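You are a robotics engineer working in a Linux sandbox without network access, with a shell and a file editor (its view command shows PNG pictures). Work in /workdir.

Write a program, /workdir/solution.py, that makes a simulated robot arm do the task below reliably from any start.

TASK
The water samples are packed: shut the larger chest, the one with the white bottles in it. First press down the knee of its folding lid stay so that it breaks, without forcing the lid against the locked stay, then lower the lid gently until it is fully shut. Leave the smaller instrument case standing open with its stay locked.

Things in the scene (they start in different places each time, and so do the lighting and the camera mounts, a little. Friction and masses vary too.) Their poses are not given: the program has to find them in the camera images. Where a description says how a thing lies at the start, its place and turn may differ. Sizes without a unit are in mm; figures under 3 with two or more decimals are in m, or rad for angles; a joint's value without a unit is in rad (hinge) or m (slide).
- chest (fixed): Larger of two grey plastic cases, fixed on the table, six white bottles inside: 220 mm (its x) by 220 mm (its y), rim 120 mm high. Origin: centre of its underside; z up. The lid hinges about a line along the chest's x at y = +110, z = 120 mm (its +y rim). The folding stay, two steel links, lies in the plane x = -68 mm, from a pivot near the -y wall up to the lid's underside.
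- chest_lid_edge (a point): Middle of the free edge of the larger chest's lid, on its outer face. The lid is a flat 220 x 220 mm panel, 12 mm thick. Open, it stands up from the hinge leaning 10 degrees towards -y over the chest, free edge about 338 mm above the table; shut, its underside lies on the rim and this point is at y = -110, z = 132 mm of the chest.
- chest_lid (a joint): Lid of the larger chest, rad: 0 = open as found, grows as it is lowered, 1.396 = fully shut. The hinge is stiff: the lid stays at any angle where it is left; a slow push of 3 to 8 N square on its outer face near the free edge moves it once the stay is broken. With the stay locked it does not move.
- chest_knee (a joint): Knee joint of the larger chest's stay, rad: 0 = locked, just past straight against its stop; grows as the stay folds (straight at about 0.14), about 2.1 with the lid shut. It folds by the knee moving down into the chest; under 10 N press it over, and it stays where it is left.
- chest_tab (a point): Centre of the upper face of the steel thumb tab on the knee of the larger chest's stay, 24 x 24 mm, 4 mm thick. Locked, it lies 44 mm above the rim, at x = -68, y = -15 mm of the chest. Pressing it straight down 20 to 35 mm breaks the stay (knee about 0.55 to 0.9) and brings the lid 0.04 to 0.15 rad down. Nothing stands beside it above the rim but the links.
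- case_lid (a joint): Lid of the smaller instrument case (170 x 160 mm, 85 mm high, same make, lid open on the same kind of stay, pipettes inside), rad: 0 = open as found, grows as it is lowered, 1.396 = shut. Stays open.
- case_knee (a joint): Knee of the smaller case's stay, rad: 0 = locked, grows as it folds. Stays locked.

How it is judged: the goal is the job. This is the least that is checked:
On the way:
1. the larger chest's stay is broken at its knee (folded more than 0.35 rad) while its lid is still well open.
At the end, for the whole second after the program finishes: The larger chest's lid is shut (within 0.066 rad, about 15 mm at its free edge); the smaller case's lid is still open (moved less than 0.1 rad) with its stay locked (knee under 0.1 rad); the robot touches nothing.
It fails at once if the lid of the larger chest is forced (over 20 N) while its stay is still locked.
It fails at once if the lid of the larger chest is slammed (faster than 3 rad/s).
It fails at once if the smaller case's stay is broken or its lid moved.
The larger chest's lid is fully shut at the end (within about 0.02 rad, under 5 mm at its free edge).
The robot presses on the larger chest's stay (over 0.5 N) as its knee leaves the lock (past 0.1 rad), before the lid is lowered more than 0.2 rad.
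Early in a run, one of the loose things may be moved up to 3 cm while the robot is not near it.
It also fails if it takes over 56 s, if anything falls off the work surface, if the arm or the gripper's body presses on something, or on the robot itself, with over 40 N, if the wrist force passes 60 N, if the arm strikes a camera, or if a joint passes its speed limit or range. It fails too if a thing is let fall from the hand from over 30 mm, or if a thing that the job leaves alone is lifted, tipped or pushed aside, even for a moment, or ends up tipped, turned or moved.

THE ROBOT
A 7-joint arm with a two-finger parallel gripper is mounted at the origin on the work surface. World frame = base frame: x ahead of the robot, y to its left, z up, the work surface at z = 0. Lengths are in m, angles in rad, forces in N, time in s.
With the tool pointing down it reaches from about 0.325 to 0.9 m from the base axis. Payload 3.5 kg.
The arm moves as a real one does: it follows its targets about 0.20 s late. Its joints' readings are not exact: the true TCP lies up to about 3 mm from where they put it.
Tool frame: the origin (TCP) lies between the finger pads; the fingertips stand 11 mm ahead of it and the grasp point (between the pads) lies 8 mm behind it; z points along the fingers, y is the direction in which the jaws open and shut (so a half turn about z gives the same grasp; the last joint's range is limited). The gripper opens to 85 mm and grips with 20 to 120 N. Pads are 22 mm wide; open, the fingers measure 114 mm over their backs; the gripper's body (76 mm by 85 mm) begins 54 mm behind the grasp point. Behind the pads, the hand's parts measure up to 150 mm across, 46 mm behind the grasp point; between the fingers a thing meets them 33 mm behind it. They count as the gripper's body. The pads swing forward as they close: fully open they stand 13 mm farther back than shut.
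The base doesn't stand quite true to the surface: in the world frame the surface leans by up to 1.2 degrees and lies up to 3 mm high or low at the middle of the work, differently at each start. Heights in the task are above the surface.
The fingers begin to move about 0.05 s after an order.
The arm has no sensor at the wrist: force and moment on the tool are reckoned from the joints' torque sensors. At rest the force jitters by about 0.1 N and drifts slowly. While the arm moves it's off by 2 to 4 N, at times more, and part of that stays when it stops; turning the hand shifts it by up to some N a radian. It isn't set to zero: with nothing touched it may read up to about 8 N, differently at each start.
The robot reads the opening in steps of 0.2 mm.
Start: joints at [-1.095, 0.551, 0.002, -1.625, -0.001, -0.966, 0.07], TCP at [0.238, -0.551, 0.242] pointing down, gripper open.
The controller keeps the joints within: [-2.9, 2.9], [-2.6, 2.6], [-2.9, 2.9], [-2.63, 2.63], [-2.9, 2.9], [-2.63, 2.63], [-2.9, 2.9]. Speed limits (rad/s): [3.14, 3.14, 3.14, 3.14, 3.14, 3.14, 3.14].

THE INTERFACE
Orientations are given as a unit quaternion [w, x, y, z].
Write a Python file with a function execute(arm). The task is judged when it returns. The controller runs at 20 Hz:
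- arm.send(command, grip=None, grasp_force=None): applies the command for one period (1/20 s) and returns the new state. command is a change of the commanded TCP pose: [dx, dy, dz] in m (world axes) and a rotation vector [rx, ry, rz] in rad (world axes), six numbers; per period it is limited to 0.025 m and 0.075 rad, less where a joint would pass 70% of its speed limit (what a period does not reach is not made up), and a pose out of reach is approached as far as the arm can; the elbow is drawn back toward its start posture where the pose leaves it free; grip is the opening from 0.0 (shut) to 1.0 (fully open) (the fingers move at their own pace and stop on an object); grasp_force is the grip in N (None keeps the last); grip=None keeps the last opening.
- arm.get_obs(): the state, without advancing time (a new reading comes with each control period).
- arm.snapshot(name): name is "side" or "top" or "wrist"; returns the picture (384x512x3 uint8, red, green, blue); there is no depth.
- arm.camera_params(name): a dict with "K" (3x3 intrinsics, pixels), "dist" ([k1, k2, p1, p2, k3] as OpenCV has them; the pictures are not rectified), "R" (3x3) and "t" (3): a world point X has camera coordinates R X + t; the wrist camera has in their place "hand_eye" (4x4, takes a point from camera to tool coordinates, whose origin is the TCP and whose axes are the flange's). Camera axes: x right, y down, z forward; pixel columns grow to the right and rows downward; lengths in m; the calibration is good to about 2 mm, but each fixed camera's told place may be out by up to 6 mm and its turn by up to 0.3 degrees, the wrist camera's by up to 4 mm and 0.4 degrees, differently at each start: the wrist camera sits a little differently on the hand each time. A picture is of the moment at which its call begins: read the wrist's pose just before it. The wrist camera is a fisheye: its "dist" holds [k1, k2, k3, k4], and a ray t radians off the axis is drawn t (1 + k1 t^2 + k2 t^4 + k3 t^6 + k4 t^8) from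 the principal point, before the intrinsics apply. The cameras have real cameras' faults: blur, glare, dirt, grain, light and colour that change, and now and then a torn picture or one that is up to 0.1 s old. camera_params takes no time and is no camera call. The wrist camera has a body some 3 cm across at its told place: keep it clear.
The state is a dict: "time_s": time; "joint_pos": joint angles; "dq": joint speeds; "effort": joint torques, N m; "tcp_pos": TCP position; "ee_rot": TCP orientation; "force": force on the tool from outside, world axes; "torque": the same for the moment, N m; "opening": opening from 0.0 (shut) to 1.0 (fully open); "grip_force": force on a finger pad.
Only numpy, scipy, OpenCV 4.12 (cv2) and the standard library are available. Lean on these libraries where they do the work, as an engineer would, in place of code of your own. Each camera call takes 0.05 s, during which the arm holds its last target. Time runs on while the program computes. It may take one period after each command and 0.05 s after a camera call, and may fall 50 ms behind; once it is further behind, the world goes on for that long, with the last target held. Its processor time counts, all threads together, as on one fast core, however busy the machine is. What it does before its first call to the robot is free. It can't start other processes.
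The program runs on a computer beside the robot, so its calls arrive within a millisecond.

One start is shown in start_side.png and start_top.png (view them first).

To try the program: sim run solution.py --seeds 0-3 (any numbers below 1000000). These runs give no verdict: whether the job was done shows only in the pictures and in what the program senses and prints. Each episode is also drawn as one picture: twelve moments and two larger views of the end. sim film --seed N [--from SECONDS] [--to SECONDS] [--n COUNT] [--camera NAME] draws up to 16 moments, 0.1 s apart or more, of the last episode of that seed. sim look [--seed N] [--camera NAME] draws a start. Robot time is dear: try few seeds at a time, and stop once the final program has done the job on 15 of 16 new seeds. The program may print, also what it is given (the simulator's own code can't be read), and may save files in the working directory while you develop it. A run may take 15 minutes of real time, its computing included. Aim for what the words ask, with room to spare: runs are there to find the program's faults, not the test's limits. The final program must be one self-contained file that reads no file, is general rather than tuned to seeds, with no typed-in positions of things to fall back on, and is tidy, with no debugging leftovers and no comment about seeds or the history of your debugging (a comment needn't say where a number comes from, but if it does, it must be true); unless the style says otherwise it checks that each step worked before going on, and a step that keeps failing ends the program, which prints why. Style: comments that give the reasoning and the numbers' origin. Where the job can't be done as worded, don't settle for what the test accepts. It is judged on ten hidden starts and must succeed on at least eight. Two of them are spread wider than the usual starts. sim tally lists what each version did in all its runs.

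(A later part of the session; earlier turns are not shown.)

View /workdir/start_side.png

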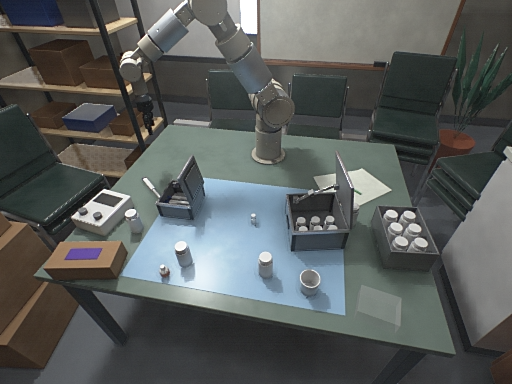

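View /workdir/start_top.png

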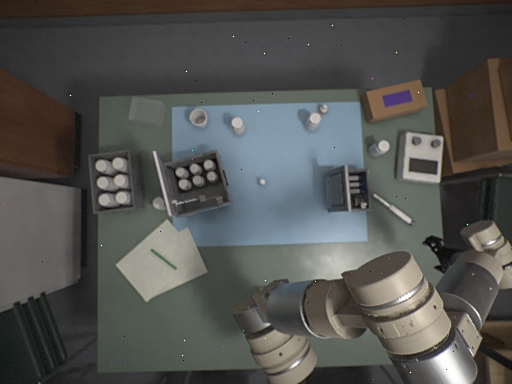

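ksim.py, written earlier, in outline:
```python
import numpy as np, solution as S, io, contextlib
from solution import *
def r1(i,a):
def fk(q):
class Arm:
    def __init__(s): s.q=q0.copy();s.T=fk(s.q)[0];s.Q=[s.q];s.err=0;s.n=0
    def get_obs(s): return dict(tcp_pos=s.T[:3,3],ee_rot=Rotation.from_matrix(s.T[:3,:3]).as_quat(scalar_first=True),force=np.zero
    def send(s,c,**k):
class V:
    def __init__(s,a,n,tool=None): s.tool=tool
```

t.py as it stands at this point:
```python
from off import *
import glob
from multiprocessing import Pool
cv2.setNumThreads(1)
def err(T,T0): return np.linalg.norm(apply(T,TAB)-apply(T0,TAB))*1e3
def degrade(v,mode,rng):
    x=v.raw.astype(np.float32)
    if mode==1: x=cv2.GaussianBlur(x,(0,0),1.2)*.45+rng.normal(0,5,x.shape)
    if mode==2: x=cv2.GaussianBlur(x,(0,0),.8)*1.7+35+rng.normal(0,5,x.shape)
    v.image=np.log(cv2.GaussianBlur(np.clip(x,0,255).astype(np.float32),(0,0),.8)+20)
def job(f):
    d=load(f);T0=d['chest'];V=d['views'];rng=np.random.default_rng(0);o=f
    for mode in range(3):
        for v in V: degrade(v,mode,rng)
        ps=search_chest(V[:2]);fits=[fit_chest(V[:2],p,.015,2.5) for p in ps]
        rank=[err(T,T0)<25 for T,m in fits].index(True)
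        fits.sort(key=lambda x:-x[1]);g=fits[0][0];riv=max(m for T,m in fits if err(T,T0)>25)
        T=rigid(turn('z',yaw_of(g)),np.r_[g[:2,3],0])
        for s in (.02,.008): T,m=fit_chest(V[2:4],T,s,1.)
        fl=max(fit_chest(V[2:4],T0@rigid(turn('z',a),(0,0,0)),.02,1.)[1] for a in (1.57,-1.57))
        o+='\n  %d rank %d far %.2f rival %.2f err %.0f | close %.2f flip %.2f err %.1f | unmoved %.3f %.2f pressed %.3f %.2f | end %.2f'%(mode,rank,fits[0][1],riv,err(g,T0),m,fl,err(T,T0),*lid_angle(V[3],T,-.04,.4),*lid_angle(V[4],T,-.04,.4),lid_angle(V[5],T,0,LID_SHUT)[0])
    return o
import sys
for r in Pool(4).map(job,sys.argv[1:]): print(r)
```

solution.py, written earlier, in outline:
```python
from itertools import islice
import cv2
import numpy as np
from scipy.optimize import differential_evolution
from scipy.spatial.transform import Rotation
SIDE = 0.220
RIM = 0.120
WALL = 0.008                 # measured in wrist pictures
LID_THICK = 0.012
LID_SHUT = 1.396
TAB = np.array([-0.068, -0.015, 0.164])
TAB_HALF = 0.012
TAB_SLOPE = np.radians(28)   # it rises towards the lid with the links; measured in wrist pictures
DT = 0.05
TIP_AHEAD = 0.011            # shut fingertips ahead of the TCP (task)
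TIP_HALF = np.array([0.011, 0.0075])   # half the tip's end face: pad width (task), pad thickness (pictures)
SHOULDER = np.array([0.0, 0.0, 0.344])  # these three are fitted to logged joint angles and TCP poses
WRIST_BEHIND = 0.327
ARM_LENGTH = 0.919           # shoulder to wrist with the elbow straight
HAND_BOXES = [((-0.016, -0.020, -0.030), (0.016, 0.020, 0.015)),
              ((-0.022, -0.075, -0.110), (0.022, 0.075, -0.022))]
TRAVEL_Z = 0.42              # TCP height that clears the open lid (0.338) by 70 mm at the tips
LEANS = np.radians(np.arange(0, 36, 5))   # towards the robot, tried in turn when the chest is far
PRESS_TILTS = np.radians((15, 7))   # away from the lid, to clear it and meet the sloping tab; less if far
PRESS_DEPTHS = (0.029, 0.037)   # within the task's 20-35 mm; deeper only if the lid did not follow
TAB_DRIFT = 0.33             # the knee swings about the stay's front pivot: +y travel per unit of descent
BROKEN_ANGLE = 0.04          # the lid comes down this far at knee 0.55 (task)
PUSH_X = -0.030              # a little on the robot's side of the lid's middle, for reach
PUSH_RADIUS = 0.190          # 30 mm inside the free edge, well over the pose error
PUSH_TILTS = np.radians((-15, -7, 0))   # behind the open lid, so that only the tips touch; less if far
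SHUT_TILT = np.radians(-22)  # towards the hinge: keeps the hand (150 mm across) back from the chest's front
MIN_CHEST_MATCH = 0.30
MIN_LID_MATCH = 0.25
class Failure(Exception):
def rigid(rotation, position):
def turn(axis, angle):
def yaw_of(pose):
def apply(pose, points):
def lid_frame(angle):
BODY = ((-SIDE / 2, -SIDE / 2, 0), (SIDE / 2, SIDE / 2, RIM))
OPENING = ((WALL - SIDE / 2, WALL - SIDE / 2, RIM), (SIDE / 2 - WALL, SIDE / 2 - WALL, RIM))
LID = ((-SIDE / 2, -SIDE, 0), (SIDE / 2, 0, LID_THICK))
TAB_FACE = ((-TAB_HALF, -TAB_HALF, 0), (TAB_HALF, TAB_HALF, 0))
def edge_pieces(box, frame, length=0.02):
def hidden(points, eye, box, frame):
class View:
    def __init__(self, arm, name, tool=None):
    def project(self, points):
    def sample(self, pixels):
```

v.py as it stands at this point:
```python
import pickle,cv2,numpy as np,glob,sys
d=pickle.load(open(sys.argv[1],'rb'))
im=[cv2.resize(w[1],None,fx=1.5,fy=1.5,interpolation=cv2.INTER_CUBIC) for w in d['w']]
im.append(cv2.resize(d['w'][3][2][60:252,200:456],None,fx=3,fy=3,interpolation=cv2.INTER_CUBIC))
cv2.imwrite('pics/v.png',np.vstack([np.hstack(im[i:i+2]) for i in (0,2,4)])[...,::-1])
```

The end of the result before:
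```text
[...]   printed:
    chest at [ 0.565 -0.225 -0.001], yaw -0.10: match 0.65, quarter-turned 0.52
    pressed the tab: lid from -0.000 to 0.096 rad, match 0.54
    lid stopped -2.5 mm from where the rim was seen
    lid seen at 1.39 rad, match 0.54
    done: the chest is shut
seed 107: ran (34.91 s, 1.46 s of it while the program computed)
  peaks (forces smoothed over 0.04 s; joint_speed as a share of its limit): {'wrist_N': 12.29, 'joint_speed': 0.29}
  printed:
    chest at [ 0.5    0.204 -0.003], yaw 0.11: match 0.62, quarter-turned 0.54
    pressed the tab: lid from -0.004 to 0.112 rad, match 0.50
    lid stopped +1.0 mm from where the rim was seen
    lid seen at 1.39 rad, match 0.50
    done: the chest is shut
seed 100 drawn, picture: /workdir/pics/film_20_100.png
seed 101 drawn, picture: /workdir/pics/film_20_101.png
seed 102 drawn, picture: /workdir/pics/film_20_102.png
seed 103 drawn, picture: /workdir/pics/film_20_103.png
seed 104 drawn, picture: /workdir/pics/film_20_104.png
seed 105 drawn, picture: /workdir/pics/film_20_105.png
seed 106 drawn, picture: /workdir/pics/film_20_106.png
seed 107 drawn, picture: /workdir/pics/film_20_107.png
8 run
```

```bash
cd /workdir; cat > ends.py <<'E'
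import cv2,numpy as np,sys
r=[]
for f in sys.argv[1:]:
    i=cv2.imread(f);a=i[225*3-225:225*3,900:1200];b=i[675:,600:][90:330,130:500];s=i[:225,:300]
    z=lambda x:cv2.resize(x[60:190,50:250],(369,240),interpolation=cv2.INTER_CUBIC)
    r.append(np.hstack([z(s),z(a),b]))
cv2.imwrite('pics/e.png',np.vstack([np.hstack(r[i:i+2]) for i in range(0,len(r),2)]))
E
python3 ends.py pics/film_20_10?.png
for s in $(seq 200 247); do echo $s $(sim look --seed $s --camera top | cut -d' ' -f2); done > looks.txt
python3 -c "
import cv2,numpy as np
im=[]
for l in open('looks.txt'):
    s,f=l.split();i=cv2.imread(f)[80:270,110:430].copy();cv2.putText(i,s,(5,185),0,.7,(0,0,255),2);im.append(i)
cv2.imwrite('pics/v.png',np.vstack([np.hstack(im[i:i+6]) for i in range(0,48,6)]))"
```

View /workdir/pics/e.png

View /workdir/pics/v.png

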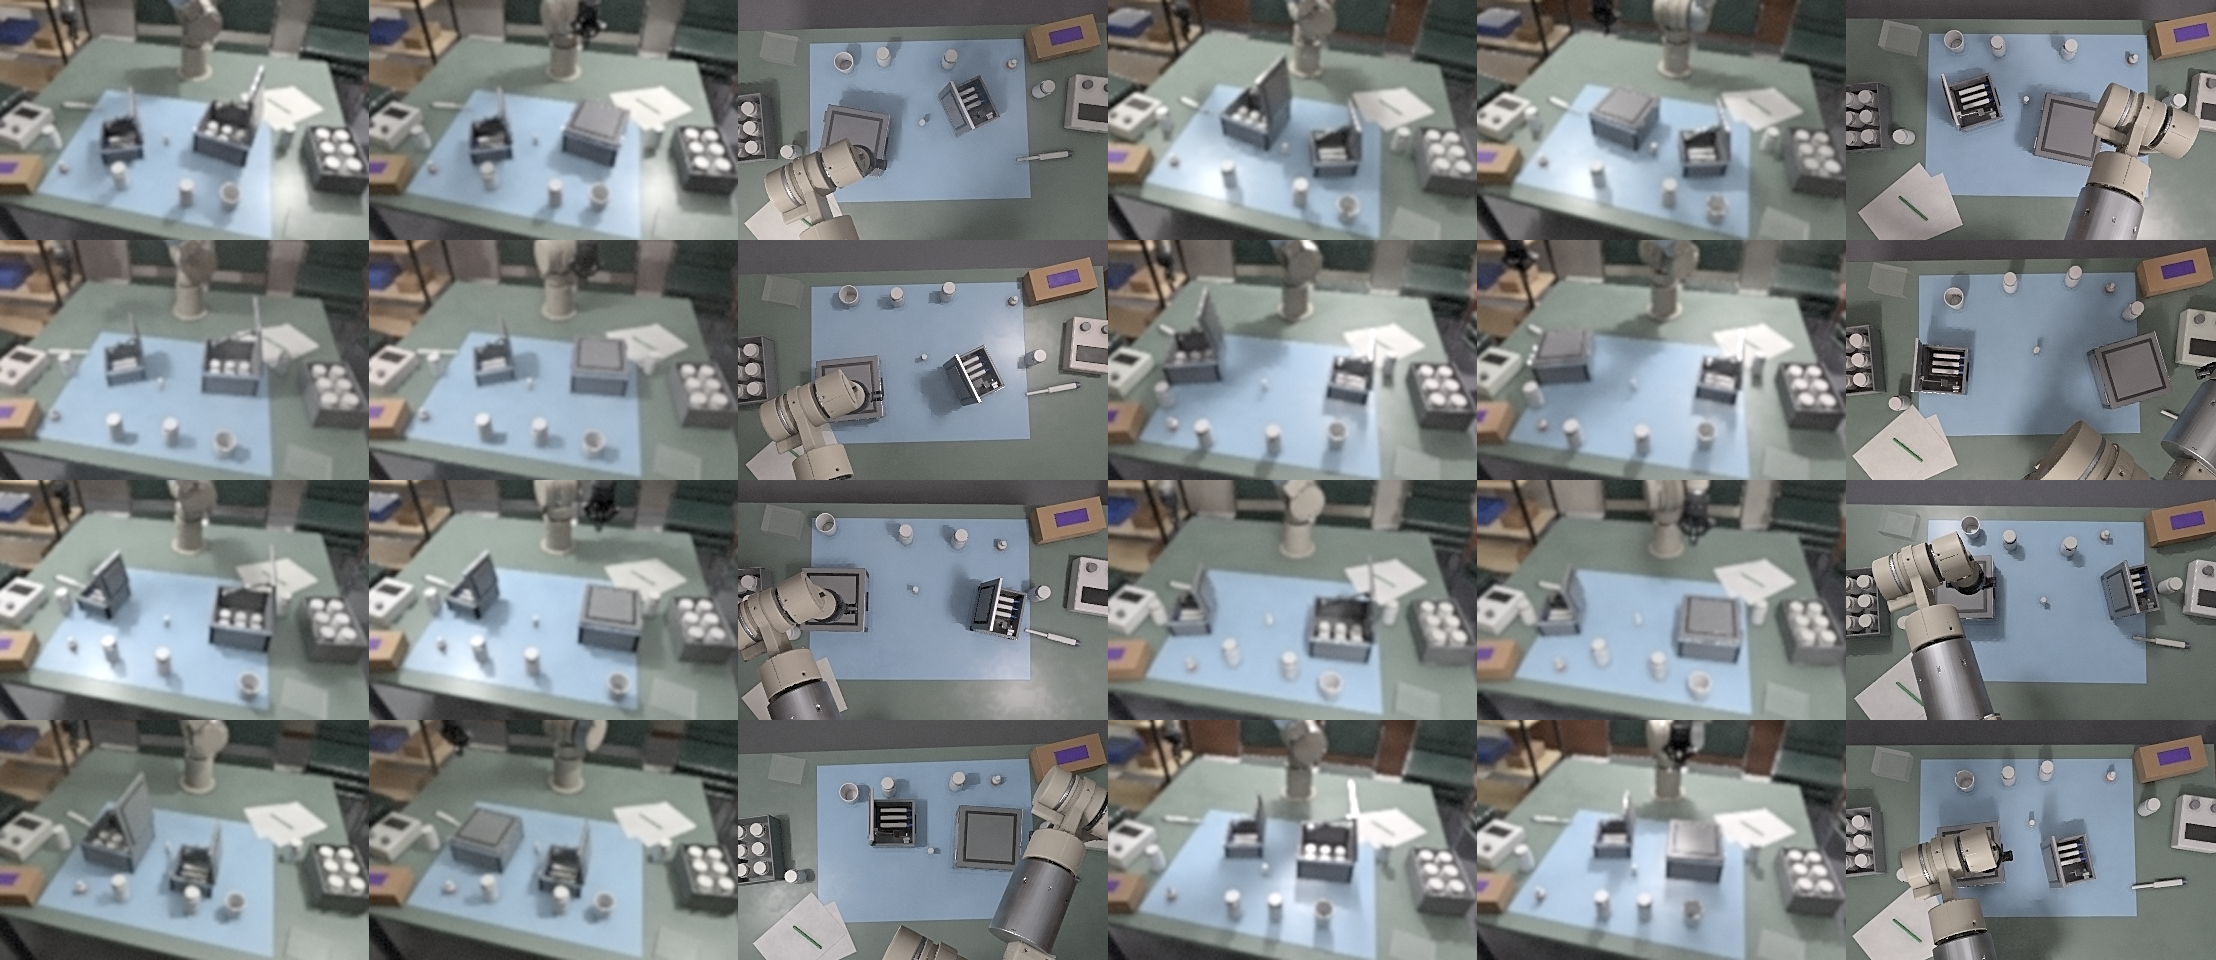

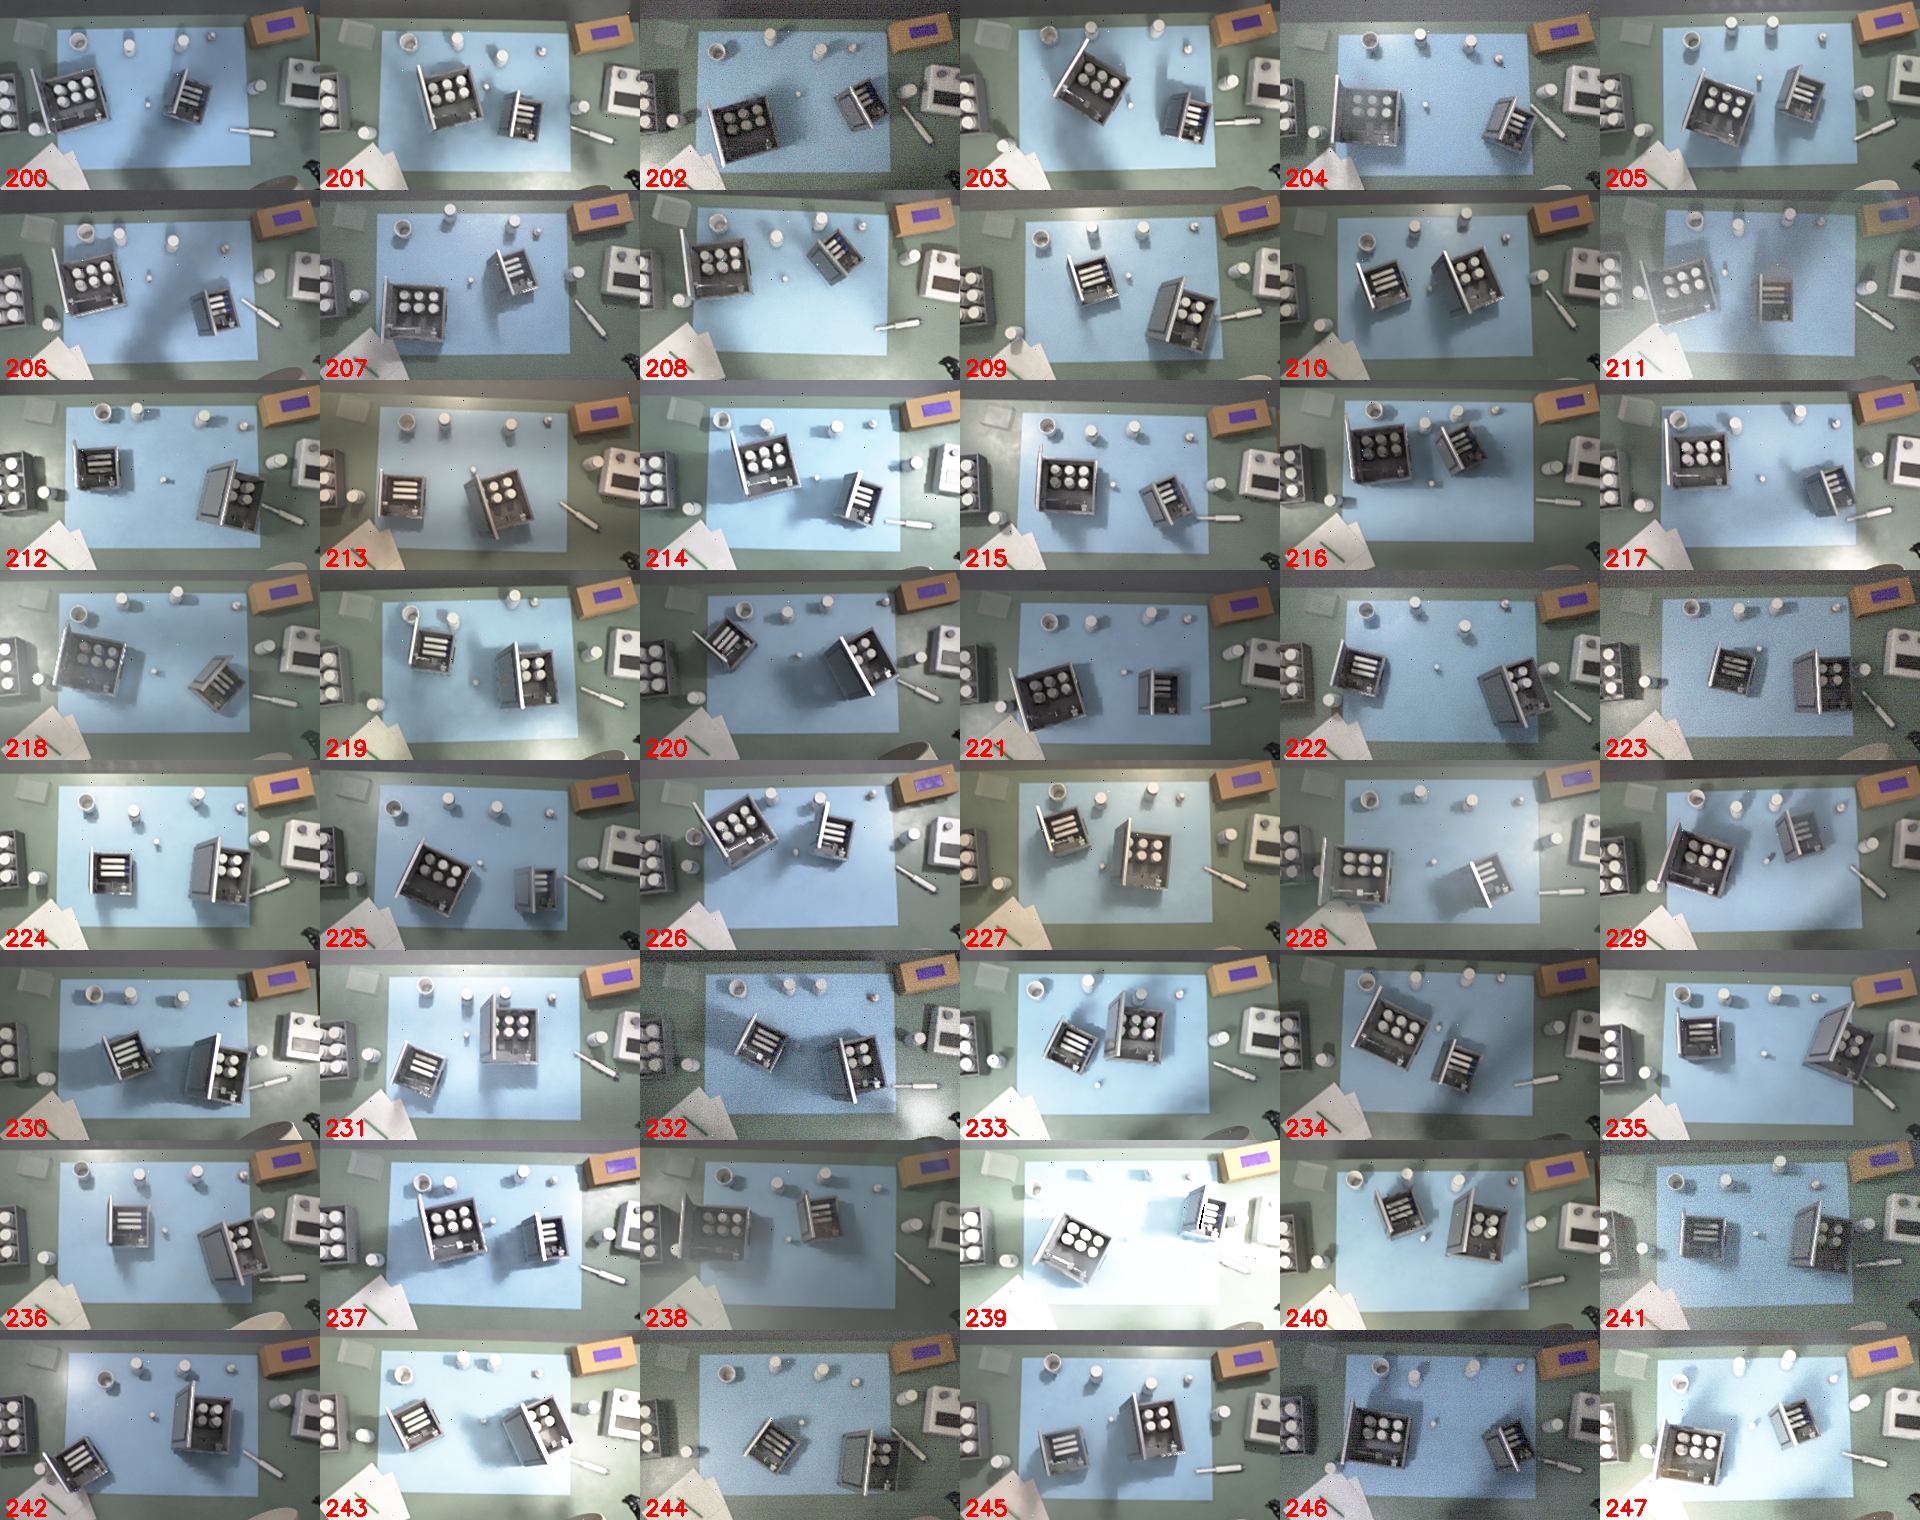

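```bash
cd /workdir; sim run solution.py --seeds 203,208,211,220,226,234,238,239 | tee out.txt; python3 ends.py $(grep drawn out.txt | sed 's/.*: //'); sim tally
```

View /workdir/pics/e.png

```text
seed 203: ran (34.01 s, 1.36 s of it while the program computed)
  peaks (forces smoothed over 0.04 s; joint_speed as a share of its limit): {'wrist_N': 12.97, 'joint_speed': 0.38}
  printed:
    chest at [ 0.607  0.091 -0.001], yaw -0.56: match 0.62, quarter-turned 0.51
    pressed the tab: lid from -0.004 to 0.148 rad, match 0.44
    lid stopped +3.1 mm from where the rim was seen
    lid seen at 1.39 rad, match 0.47
    done: the chest is shut
seed 208: ran (38.33 s, 3.57 s of it while the program computed)
  peaks (forces smoothed over 0.04 s; joint_speed as a share of its limit): {'wrist_N': 12.8, 'joint_speed': 0.27}
  printed:
    chest at [0.61  0.285 0.003], yaw 0.16: match 0.62, quarter-turned 0.49
    pressed the tab: lid from -0.000 to 0.100 rad, match 0.48
    lid stopped -2.1 mm from where the rim was seen
    lid seen at 1.39 rad, match 0.52
    done: the chest is shut
seed 211: ran (35.4 s, 1.3 s of it while the program computed)
  peaks (forces smoothed over 0.04 s; joint_speed as a share of its limit): {'wrist_N': 12.67, 'joint_speed': 0.29}
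  printed:
    chest at [0.522 0.298 0.001], yaw 0.31: match 0.61, quarter-turned 0.48
    pressed the tab: lid from -0.004 to 0.104 rad, match 0.52
    lid stopped -0.3 mm from where the rim was seen
    lid seen at 1.39 rad, match 0.46
    done: the chest is shut
seed 220: ran (35.77 s, 2.07 s of it while the program computed)
  peaks (forces smoothed over 0.04 s; joint_speed as a share of its limit): {'wrist_N': 12.81, 'joint_speed': 0.38}
  printed:
    chest at [ 0.561 -0.239 -0.007], yaw 0.48: match 0.63, quarter-turned 0.51
    pressed the tab: lid from -0.004 to 0.108 rad, match 0.43
    lid stopped +0.2 mm from where the rim was seen
    lid seen at 1.39 rad, match 0.47
    done: the chest is shut
seed 226: ran (35.88 s, 1.93 s of it while the program computed)
  peaks (forces smoothed over 0.04 s; joint_speed as a share of its limit): {'wrist_N': 14.64, 'joint_speed': 0.25}
  printed:
    chest at [ 0.677  0.239 -0.003], yaw 0.55: match 0.69, quarter-turned 0.53
    pressed the tab: lid from -0.004 to 0.116 rad, match 0.51
    lid stopped +0.7 mm from where the rim was seen
    lid seen at 1.39 rad, match 0.46
    done: the chest is shut
seed 234: ran (34.16 s, 1.31 s of it while the program computed)
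  peaks (forces smoothed over 0.04 s; joint_speed as a share of its limit): {'wrist_N': 13.31, 'joint_speed': 0.37}
  printed:
    chest at [0.596 0.179 0.002], yaw -0.40: match 0.64, quarter-turned 0.50
    pressed the tab: lid from -0.004 to 0.140 rad, match 0.56
    lid stopped +3.3 mm from where the rim was seen
    lid seen at 1.39 rad, match 0.52
    done: the chest is shut
seed 238: ran (35.26 s, 1.56 s of it while the program computed)
  peaks (forces smoothed over 0.04 s; joint_speed as a share of its limit): {'wrist_N': 13.06, 'joint_speed': 0.31}
  printed:
    chest at [0.566 0.317 0.003], yaw -0.02: match 0.58, quarter-turned 0.47
    pressed the tab: lid from 0.004 to 0.140 rad, match 0.52
    lid stopped +1.9 mm from where the rim was seen
    lid seen at 1.39 rad, match 0.49
    done: the chest is shut
seed 239: ran (35.82 s, 1.17 s of it while the program computed)
  peaks (forces smoothed over 0.04 s; joint_speed as a share of its limit): {'wrist_N': 12.62, 'joint_speed': 0.39}
  printed:
    chest at [0.5   0.175 0.003], yaw -0.47: match 0.63, quarter-turned 0.55
    pressed the tab: lid from -0.000 to 0.084 rad, match 0.46
    lid stopped -3.6 mm from where the rim was seen
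    lid seen at 1.39 rad, match 0.47
    done: the chest is shut
seed 203 drawn, picture: /workdir/pics/film_28_203.png
seed 208 drawn, picture: /workdir/pics/film_28_208.png
seed 211 drawn, picture: /workdir/pics/film_28_211.png
seed 220 drawn, picture: /workdir/pics/film_28_220.png
seed 226 drawn, picture: /workdir/pics/film_28_226.png
seed 234 drawn, picture: /workdir/pics/film_28_234.png
seed 238 drawn, picture: /workdir/pics/film_28_238.png
seed 239 drawn, picture: /workdir/pics/film_28_239.png
8 run
version 1, cap.py: 2 runs, on seeds 0-1; peak wrist force 0 N, highest fall 0 mm, largest shift of a thing to be left alone 0 mm
version 2, exp.py: 1 runs, on seeds 0; peak wrist force 2 N, highest fall 0 mm, largest shift of a thing to be left alone 0 mm
version 3, dev.py: 2 runs, on seeds 0-1; peak wrist force 25 N, highest fall 0 mm, largest shift of a thing to be left alone 0 mm
version 4, dev.py: 6 runs, on seeds 2-7; peak wrist force 15 N, highest fall 0 mm, largest shift of a thing to be left alone 0 mm
version 5, dev2.py: 1 runs, on seeds 7; peak wrist force 14 N, highest fall 0 mm, largest shift of a thing to be left alone 0 mm
version 6, solution.py as it stands: 16 runs, on seeds 100-107,203,208,211,220,226,234,238-239; peak wrist force 15 N, highest fall 0 mm, largest shift of a thing to be left alone 0 mm
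```

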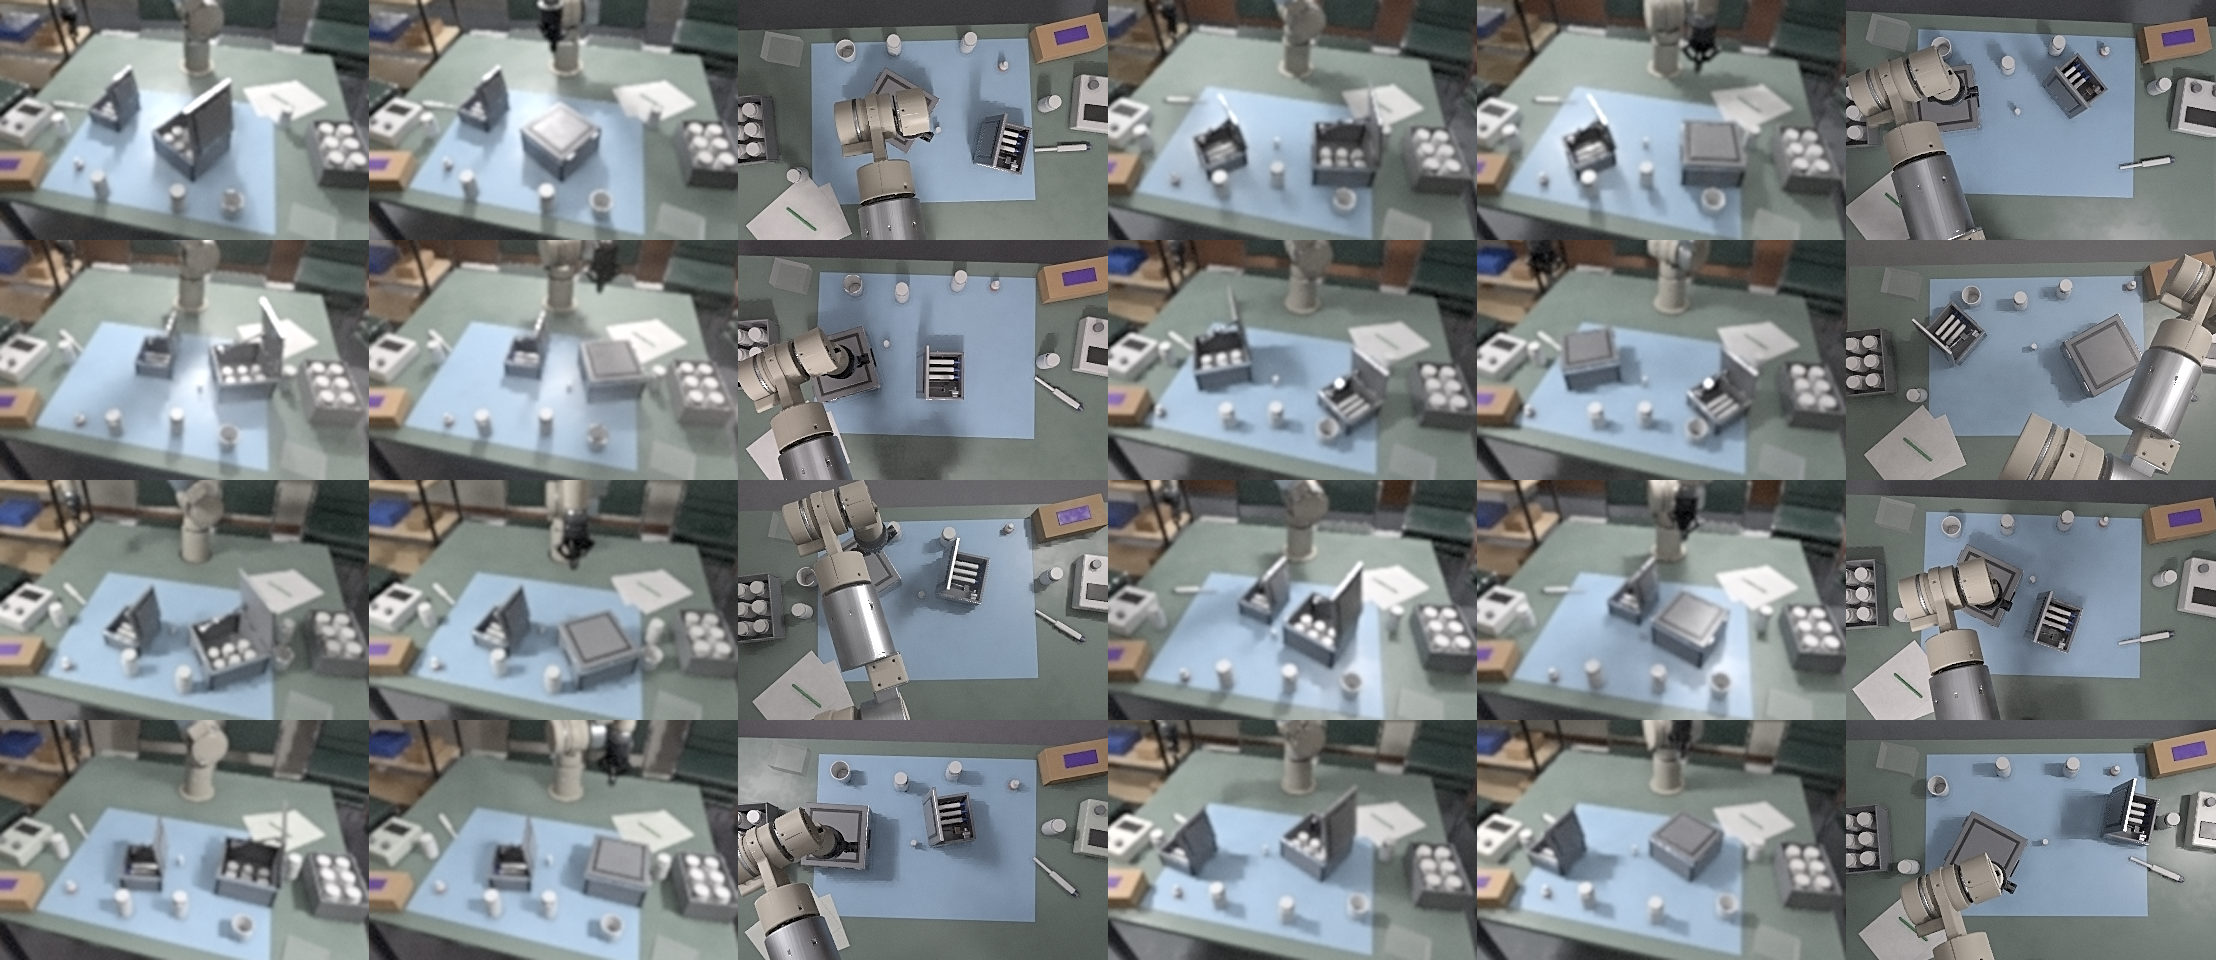

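```bash
cd /workdir; cat > t.py <<'E'
import ksim,solution as S,numpy as np
f=S.first_in_reach
def g(a,b):
    s=f(a,b);print(np.round(np.degrees(s)),end=' ');return s
S.first_in_reach=g
for p in [(.677,.239,31.5),(.61,.285,9),(.566,.317,-1),(.596,.179,-23),(.561,-.239,27.5),(.607,.258,3)]: ksim.run(p);print(p)
E
python3 t.py; mkdir -p dev; mv cap.py dev.py dev2.py devtail.py ends.py exp.py fl.py kin.py ksim.py looks.txt off.py out.txt ov.py per.py t.py v.py data dev/; rm -rf __pycache__; ls
```

```text
(0.677, 0.239, 31.5)
(0.61, 0.285, 9)
(0.566, 0.317, -1)
(0.596, 0.179, -23)
(0.561, -0.239, 27.5)
(0.607, 0.258, 3)
dev
pics
solution.py
start_side.png
start_top.png
```

```bash
cd /workdir; PYTHONDONTWRITEBYTECODE=1 python3 - <<'E'
from solution import *
for x,y,a in [(.677,.239,.55),(.61,.285,.16),(.566,.317,-.02),(.596,.179,-.4),(.561,-.239,.48),(.607,.258,.05)]:
    C=rigid(turn('z',a),(x,y,0))
    p=first_in_reach([(t,l) for t in PRESS_TILTS for l in LEANS[:5]],lambda s:[press_pose(C,-.17,s)])
    q=first_in_reach([(t,l) for t in PUSH_TILTS for l in LEANS[:6]],lambda s:[rigid(np.eye(3),(0,0,.08))@push_pose(C,.03,s)])
    print((x,y,a),'look',round(np.degrees(np.arccos(-look_poses(C)[0][2,2]))),'press',np.degrees(p).round(),'push',np.degrees(q).round())
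E
```

```text
(0.677, 0.239, 0.55) look 0 press [15.  0.] push [-15.   0.]
<stdin>:6: RuntimeWarning: invalid value encountered in arccos
Traceback (most recent call last):
  File "<stdin>", line 6, in <module>
ValueError: cannot convert float NaN to integer
```

```bash
cd /workdir; PYTHONDONTWRITEBYTECODE=1 python3 - <<'E'
from solution import *
for x,y,a in [(.677,.239,.55),(.61,.285,.16),(.566,.317,-.02),(.596,.179,-.4),(.561,-.239,.48),(.607,.258,.05),(.562,.308,-.01),(.496,-.362,.26)]:
    C=rigid(turn('z',a),(x,y,0))
    p=first_in_reach([(t,l) for t in PRESS_TILTS for l in LEANS[:5]],lambda s:[press_pose(C,-.17,s)])
    q=first_in_reach([(t,l) for t in PUSH_TILTS for l in LEANS[:6]],lambda s:[rigid(np.eye(3),(0,0,.08))@push_pose(C,.03,s)])
    print((x,y,a),'look',np.degrees(np.arccos(min(1,-look_poses(C)[0][2,2]))).round(),'press',np.degrees(p).round(),'push',np.degrees(q).round())
E
```

```text
(0.677, 0.239, 0.55) look 0.0 press [15.  0.] push [-15.   0.]
(0.61, 0.285, 0.16) look 0.0 press [15.  0.] push [-15.   0.]
(0.566, 0.317, -0.02) look 0.0 press [15.  0.] push [-15.   0.]
(0.596, 0.179, -0.4) look 0.0 press [15.  0.] push [-15.   0.]
(0.561, -0.239, 0.48) look 0.0 press [15.  0.] push [-15.   0.]
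(0.607, 0.258, 0.05) look 0.0 press [15.  0.] push [-15.   0.]
(0.562, 0.308, -0.01) look 0.0 press [15.  0.] push [-15.   0.]
(0.496, -0.362, 0.26) look 0.0 press [15.  0.] push [-15.   0.]
```

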